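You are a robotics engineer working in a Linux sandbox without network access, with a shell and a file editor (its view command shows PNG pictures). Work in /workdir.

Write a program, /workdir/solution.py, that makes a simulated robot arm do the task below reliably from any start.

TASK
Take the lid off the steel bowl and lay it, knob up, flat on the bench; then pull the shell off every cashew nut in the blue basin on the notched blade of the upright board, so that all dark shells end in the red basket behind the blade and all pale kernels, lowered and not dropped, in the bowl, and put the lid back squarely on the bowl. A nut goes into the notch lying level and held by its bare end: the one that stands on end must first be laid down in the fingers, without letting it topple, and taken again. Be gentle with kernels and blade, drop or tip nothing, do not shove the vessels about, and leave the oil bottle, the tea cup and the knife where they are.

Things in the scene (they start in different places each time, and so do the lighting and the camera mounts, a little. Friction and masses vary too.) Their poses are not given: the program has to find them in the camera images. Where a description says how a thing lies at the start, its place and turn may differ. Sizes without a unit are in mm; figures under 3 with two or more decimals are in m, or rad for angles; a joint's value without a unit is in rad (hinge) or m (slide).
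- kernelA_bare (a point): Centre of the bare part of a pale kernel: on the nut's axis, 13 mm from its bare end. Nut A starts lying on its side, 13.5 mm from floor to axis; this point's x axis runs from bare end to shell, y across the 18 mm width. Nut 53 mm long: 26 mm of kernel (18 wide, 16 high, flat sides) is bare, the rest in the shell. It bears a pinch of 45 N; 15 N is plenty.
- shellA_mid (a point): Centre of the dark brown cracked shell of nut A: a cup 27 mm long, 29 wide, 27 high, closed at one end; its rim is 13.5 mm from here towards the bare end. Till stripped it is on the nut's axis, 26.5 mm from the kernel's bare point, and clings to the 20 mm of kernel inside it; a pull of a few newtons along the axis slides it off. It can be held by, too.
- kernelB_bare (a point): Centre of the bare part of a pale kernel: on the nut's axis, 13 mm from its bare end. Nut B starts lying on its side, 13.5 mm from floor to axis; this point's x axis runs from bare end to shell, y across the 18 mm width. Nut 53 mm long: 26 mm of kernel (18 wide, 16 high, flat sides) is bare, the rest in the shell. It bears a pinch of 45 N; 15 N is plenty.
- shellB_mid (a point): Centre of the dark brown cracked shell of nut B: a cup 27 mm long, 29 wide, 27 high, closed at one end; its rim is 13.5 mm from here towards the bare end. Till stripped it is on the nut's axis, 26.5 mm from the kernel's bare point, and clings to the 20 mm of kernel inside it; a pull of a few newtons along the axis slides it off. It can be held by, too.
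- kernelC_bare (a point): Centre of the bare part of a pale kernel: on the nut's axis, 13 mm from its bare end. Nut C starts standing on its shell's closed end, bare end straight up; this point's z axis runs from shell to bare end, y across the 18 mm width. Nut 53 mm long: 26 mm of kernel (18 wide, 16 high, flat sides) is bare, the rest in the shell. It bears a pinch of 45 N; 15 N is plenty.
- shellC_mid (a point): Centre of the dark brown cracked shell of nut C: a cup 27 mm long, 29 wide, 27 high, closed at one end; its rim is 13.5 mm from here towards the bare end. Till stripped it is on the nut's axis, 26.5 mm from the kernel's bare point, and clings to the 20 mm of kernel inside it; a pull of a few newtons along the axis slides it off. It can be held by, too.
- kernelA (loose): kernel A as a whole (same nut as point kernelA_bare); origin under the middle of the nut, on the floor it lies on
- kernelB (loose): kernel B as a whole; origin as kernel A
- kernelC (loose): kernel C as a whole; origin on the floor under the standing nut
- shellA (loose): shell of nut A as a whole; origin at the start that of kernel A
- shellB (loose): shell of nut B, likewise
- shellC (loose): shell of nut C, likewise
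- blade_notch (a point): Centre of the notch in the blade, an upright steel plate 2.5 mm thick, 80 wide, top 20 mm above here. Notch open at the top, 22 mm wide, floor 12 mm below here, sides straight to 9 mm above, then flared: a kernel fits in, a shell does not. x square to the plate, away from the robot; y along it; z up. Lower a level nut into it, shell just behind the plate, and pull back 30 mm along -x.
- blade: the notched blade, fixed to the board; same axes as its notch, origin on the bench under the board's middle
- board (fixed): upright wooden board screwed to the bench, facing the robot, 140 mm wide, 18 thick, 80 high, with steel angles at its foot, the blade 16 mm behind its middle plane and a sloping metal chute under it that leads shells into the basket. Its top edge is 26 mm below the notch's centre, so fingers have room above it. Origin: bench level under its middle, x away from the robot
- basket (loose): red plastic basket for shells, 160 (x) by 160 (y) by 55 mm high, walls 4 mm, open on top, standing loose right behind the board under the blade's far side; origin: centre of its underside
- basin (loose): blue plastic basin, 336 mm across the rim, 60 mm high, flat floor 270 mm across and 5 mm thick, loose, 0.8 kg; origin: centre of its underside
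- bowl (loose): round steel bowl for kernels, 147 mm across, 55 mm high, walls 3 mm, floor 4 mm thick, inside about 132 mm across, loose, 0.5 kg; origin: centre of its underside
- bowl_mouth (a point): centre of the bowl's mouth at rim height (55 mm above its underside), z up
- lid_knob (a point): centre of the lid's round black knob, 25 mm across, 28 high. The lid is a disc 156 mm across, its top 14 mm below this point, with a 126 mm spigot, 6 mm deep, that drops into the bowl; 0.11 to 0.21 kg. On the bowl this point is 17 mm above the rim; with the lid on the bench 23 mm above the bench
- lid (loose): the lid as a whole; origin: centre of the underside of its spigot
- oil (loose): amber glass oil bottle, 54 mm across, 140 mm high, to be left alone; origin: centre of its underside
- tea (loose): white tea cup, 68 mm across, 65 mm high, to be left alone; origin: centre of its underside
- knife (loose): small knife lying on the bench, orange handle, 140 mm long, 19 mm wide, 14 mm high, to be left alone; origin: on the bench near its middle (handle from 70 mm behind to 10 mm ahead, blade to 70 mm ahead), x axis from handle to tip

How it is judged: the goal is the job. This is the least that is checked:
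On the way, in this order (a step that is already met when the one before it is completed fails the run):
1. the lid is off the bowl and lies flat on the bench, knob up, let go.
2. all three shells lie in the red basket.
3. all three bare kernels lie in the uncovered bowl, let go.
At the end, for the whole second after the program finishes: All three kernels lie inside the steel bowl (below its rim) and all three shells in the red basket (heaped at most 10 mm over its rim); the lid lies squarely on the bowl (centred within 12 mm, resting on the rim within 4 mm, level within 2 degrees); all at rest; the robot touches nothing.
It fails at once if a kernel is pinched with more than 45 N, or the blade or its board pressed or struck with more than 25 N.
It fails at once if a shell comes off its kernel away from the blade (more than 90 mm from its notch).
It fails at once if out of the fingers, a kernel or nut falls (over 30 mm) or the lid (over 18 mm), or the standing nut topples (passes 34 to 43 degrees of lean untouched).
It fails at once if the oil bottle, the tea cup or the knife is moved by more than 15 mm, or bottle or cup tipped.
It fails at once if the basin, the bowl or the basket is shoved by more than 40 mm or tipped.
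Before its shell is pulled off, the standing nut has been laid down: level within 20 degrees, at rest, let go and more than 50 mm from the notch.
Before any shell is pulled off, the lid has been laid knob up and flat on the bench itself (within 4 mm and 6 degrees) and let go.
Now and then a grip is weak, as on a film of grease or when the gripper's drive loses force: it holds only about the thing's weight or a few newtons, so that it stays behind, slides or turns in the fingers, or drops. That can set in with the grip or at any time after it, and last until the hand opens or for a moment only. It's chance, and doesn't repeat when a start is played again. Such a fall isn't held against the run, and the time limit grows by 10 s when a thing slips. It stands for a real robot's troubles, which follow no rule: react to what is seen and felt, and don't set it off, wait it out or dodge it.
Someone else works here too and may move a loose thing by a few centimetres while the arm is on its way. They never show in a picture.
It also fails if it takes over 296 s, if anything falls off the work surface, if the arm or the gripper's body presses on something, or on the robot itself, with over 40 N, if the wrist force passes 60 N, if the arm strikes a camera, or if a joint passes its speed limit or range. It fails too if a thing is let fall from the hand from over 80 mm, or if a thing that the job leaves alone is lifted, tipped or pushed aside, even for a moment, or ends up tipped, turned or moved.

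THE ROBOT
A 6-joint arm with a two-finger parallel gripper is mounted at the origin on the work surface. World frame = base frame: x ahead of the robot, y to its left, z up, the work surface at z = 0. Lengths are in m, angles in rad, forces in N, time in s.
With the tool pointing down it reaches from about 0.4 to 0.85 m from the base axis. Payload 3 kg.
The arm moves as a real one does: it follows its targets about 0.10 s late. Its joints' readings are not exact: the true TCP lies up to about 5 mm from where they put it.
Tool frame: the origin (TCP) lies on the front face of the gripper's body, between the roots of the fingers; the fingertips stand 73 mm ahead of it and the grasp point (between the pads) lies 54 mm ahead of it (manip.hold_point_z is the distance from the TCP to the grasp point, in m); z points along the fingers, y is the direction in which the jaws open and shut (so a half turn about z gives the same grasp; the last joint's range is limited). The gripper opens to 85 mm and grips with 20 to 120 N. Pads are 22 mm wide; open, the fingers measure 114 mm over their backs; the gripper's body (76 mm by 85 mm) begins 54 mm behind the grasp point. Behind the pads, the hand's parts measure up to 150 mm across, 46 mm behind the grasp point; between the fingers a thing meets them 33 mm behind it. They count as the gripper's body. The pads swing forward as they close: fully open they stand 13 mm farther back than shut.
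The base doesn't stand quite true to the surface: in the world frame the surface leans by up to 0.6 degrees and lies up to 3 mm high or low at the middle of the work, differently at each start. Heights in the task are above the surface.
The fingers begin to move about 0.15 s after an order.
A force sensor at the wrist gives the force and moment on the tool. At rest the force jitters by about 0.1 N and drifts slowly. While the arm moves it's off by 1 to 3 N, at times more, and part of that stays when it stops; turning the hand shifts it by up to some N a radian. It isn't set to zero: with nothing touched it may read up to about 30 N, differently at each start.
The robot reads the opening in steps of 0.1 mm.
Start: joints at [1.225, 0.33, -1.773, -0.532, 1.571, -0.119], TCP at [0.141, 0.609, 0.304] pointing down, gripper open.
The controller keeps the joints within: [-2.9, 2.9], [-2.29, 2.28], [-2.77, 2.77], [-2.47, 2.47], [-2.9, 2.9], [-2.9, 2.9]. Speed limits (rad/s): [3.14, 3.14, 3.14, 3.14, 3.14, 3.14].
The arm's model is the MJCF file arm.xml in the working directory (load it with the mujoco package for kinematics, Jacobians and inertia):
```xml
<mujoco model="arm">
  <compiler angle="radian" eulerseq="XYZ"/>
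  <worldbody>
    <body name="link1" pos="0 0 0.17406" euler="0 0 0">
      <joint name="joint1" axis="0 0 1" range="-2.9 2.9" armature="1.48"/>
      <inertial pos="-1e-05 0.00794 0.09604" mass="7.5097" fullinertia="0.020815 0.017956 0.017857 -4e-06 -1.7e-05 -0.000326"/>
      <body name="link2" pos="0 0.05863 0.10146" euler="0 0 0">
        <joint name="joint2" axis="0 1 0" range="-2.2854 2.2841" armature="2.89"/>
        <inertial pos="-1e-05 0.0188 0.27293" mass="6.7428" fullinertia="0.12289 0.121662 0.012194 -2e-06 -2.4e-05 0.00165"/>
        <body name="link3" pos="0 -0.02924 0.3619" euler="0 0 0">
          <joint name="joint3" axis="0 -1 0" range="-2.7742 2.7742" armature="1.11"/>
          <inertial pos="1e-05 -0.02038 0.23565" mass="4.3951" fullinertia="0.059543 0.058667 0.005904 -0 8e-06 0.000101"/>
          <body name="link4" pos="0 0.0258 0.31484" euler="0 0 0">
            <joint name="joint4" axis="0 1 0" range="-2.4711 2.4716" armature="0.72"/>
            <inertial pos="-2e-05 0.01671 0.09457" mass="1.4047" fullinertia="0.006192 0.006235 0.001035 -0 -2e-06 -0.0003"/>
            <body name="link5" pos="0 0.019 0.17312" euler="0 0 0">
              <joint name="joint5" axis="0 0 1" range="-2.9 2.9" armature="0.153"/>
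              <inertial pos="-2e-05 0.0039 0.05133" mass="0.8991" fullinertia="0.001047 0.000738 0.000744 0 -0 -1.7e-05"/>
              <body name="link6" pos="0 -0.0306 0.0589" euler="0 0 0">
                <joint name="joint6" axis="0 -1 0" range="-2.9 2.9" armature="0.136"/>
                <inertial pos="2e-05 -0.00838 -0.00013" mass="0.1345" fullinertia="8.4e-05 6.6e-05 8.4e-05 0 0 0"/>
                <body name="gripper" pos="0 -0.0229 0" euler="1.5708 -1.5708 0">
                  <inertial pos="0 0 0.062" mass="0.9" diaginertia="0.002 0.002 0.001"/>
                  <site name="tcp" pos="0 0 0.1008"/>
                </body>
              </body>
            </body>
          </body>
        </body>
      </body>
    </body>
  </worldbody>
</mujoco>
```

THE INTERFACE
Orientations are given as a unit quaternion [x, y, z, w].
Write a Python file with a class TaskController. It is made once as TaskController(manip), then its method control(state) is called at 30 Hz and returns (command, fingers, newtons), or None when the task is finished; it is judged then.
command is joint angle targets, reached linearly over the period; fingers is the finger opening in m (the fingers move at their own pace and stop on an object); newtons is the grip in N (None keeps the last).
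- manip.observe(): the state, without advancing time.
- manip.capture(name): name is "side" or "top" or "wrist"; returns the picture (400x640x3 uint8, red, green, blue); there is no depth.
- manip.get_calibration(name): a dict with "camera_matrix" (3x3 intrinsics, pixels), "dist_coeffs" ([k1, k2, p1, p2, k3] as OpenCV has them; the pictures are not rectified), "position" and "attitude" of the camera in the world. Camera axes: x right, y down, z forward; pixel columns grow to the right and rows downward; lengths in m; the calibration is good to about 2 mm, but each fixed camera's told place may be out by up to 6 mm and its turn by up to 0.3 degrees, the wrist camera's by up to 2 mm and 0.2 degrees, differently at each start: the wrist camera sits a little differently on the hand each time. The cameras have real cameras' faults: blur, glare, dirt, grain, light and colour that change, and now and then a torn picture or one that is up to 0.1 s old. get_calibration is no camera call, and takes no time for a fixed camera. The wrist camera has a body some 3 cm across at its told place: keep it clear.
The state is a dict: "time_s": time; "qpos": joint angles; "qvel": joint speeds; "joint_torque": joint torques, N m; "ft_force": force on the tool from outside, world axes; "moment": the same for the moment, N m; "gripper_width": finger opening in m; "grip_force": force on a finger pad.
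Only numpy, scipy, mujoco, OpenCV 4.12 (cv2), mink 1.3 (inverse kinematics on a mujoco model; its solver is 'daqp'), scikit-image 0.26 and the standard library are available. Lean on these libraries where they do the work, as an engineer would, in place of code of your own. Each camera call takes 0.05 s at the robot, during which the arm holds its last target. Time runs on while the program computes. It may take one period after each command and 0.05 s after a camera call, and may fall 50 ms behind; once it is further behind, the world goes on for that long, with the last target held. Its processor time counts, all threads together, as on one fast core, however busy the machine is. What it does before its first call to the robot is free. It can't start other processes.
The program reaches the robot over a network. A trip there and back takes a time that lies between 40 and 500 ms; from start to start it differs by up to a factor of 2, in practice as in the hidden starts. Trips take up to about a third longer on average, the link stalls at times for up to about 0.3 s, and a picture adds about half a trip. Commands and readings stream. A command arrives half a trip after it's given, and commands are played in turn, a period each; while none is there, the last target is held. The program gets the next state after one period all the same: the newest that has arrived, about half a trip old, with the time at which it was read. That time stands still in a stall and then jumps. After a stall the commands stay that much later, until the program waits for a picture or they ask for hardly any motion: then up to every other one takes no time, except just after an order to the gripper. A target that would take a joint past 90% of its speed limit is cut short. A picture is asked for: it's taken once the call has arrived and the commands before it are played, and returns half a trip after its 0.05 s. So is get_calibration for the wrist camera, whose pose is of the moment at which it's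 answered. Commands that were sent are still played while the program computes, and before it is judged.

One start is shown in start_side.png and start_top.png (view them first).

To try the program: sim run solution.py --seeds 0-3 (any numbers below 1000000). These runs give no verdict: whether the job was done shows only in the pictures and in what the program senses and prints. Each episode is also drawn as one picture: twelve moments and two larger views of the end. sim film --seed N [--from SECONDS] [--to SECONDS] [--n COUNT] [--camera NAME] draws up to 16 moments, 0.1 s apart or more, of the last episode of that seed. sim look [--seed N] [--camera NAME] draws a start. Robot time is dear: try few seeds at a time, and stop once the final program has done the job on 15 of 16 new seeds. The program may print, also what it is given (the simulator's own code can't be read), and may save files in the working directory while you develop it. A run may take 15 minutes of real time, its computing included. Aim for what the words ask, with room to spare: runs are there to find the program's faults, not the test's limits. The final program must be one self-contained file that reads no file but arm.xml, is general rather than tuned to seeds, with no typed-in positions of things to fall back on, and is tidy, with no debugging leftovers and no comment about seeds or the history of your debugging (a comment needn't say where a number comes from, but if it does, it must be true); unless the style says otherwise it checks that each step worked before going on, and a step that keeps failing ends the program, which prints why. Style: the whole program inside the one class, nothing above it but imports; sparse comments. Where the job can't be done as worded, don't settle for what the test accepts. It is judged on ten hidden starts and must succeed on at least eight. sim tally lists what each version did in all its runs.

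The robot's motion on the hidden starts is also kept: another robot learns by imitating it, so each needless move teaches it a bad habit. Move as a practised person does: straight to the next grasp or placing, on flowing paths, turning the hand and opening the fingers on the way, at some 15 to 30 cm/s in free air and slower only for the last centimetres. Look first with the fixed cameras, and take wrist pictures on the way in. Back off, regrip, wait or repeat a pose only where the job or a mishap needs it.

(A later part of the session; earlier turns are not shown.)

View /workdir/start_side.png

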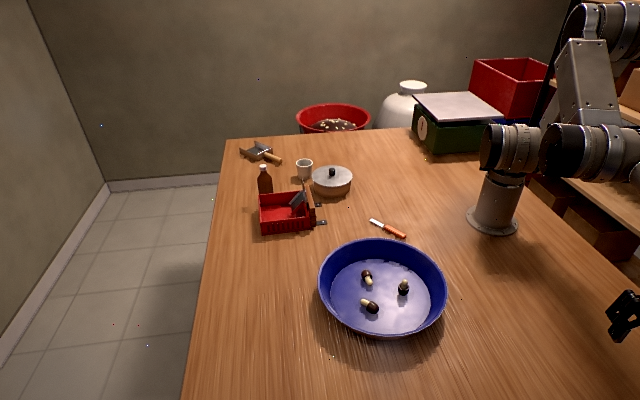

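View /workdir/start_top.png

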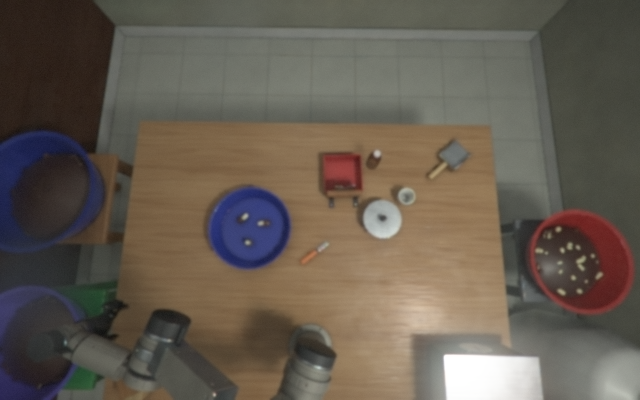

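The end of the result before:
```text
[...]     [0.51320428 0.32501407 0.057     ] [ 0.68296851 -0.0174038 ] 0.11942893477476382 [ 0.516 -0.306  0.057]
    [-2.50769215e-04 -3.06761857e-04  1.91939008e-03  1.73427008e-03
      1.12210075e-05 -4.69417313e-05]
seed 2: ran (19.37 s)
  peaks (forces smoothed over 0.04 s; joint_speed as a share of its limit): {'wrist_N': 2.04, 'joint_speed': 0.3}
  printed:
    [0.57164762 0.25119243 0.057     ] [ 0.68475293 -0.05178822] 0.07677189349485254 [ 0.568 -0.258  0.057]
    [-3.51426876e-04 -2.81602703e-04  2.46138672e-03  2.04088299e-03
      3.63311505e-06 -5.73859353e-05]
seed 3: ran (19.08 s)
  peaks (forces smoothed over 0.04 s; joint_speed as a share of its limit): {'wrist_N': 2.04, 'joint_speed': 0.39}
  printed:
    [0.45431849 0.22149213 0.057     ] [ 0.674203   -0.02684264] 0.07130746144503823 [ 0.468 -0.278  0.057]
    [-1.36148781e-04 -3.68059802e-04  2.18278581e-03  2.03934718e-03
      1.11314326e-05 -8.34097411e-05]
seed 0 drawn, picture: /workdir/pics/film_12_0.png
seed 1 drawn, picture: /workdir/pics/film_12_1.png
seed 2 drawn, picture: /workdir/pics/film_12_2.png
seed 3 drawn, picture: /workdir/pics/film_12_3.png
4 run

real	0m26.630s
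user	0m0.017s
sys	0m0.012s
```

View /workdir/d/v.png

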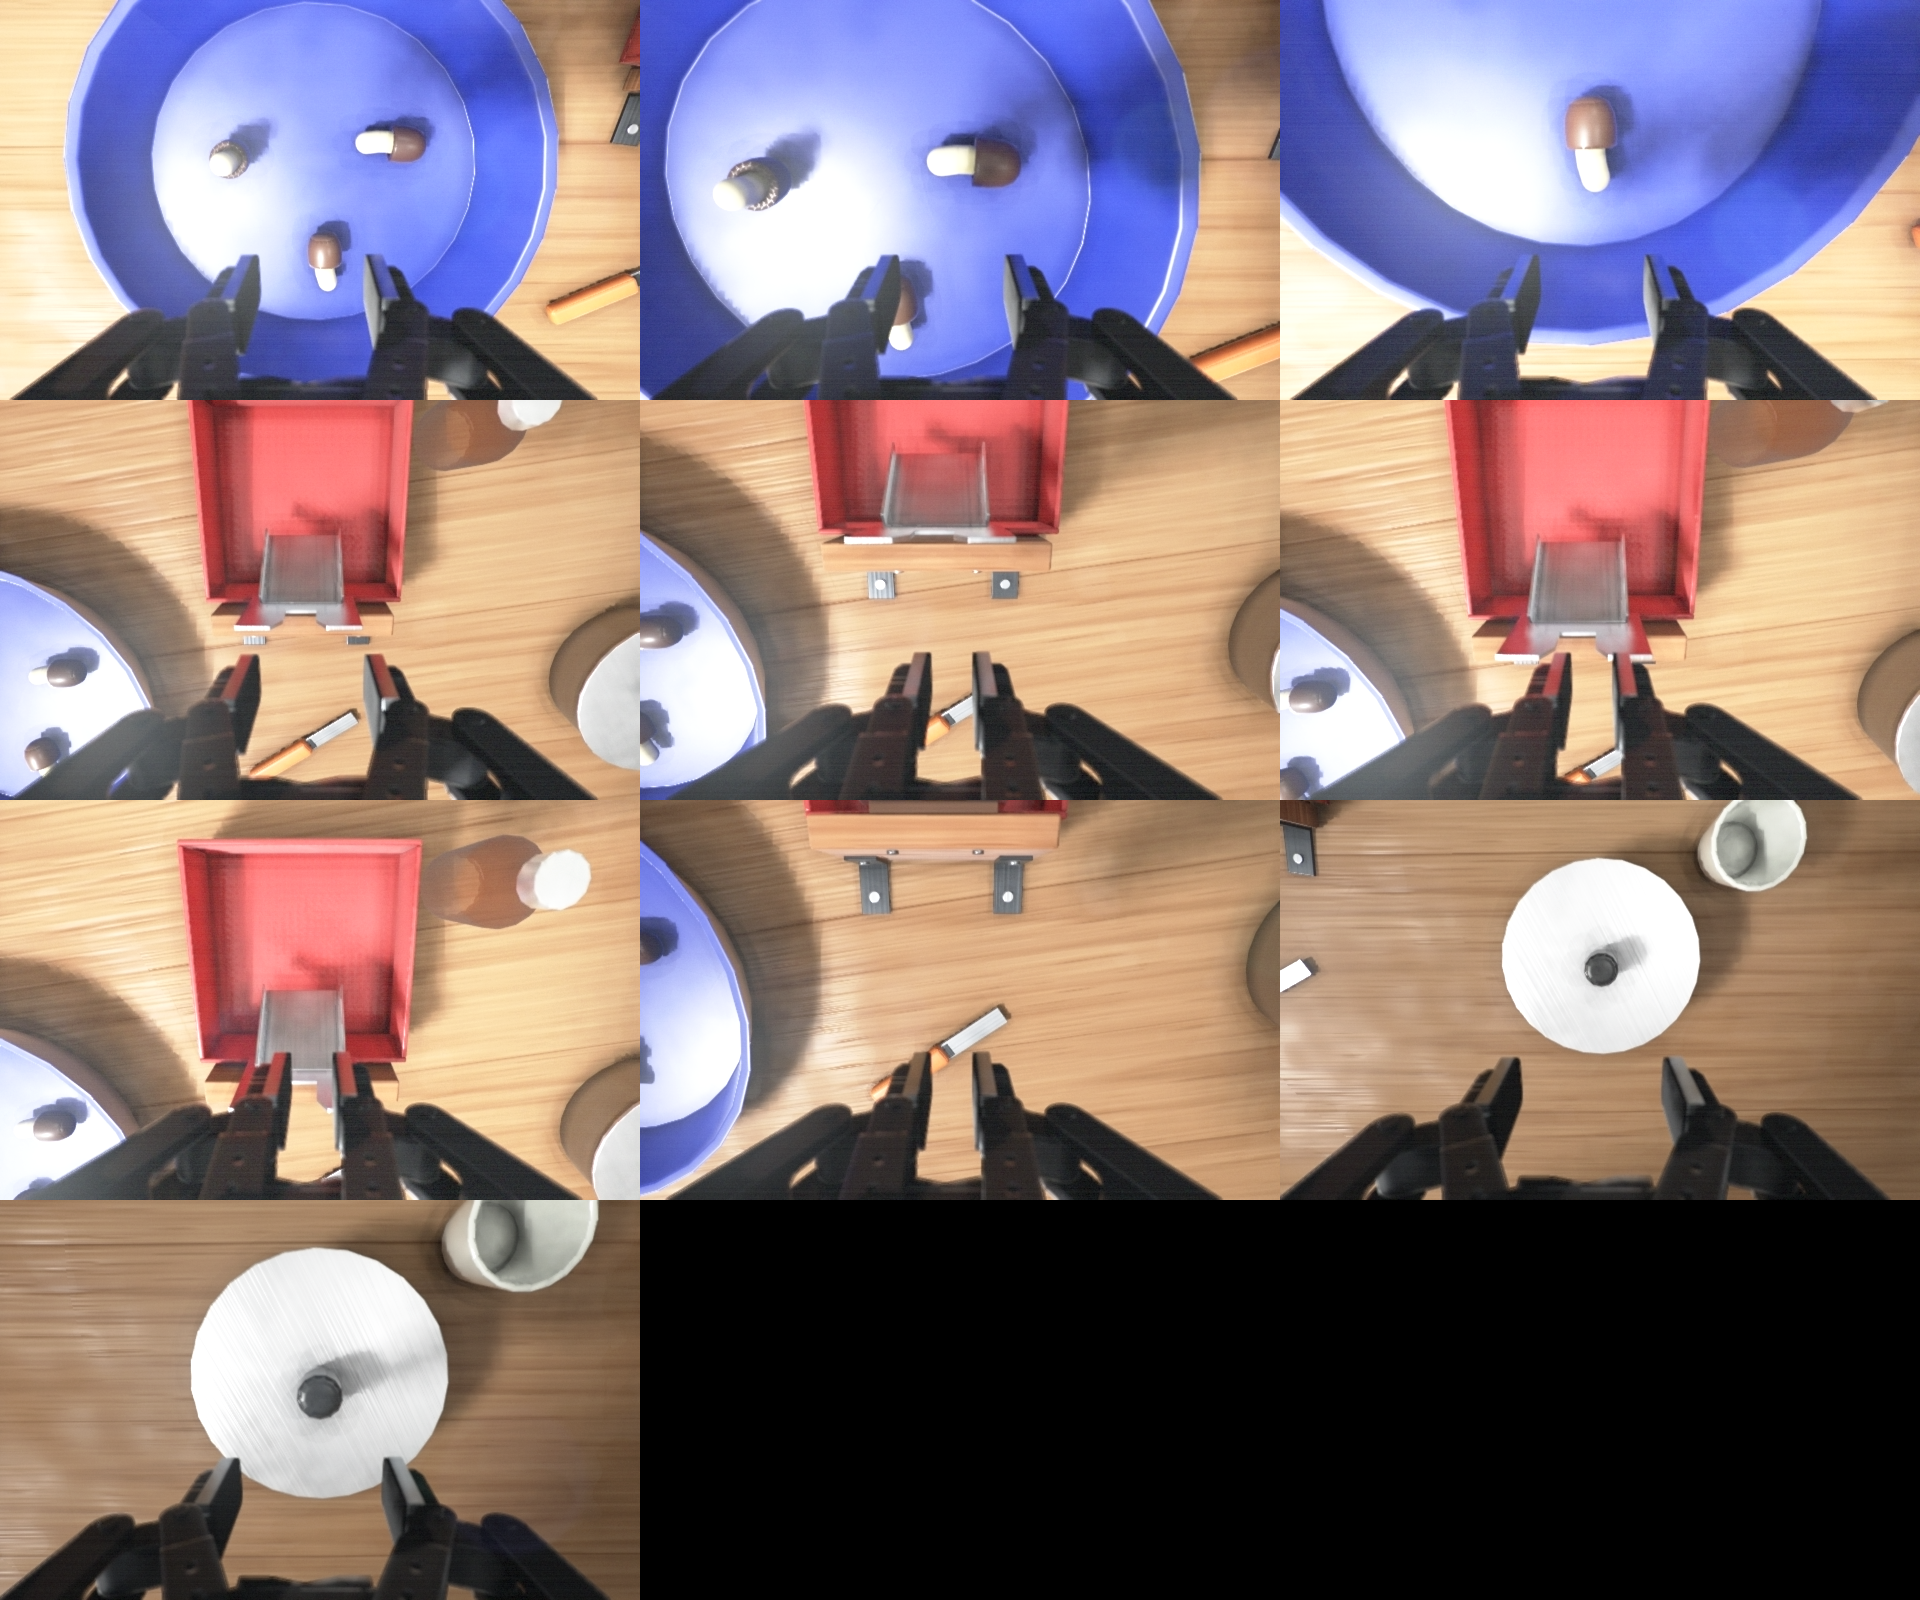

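```bash
cd /workdir; cat > dev/v3.py <<'E'
import pickle,sys,cv2,numpy as np,glob
ks=['0.68586','0.69155','0.68020','0.65791']
Vs=[pickle.load(open(f'd/ex1_{k}.pkl','rb')) for k in ks]
cv2.imwrite('d/v.png',np.vstack([np.hstack([V[k]['im'] for k in('basin','bl1','lid1')]) for V in Vs[1:]])[...,::-1])
z=lambda im,x,y,w,h,f:cv2.resize(im[y:y+h,x:x+w],None,fx=f,fy=f,interpolation=cv2.INTER_CUBIC)
cv2.imwrite('d/v2.png',np.vstack([np.hstack([z(V[k]['im'],240,85,140,140,4) if k in V else np.zeros((560,560,3),'u1') for k in('nut0','nut1','nut2')]) for V in Vs])[...,::-1])
cv2.imwrite('d/v3.png',np.vstack([np.hstack([z(V['bl1']['im'],160,50,280,170,3),z(V['bl0']['im'],160,100,280,170,3)]) for V in Vs])[...,::-1])
E
python dev/v3.py
```

View /workdir/d/v.png

View /workdir/d/v2.png

View /workdir/d/v3.png

View /workdir/pics/film_12_1.png

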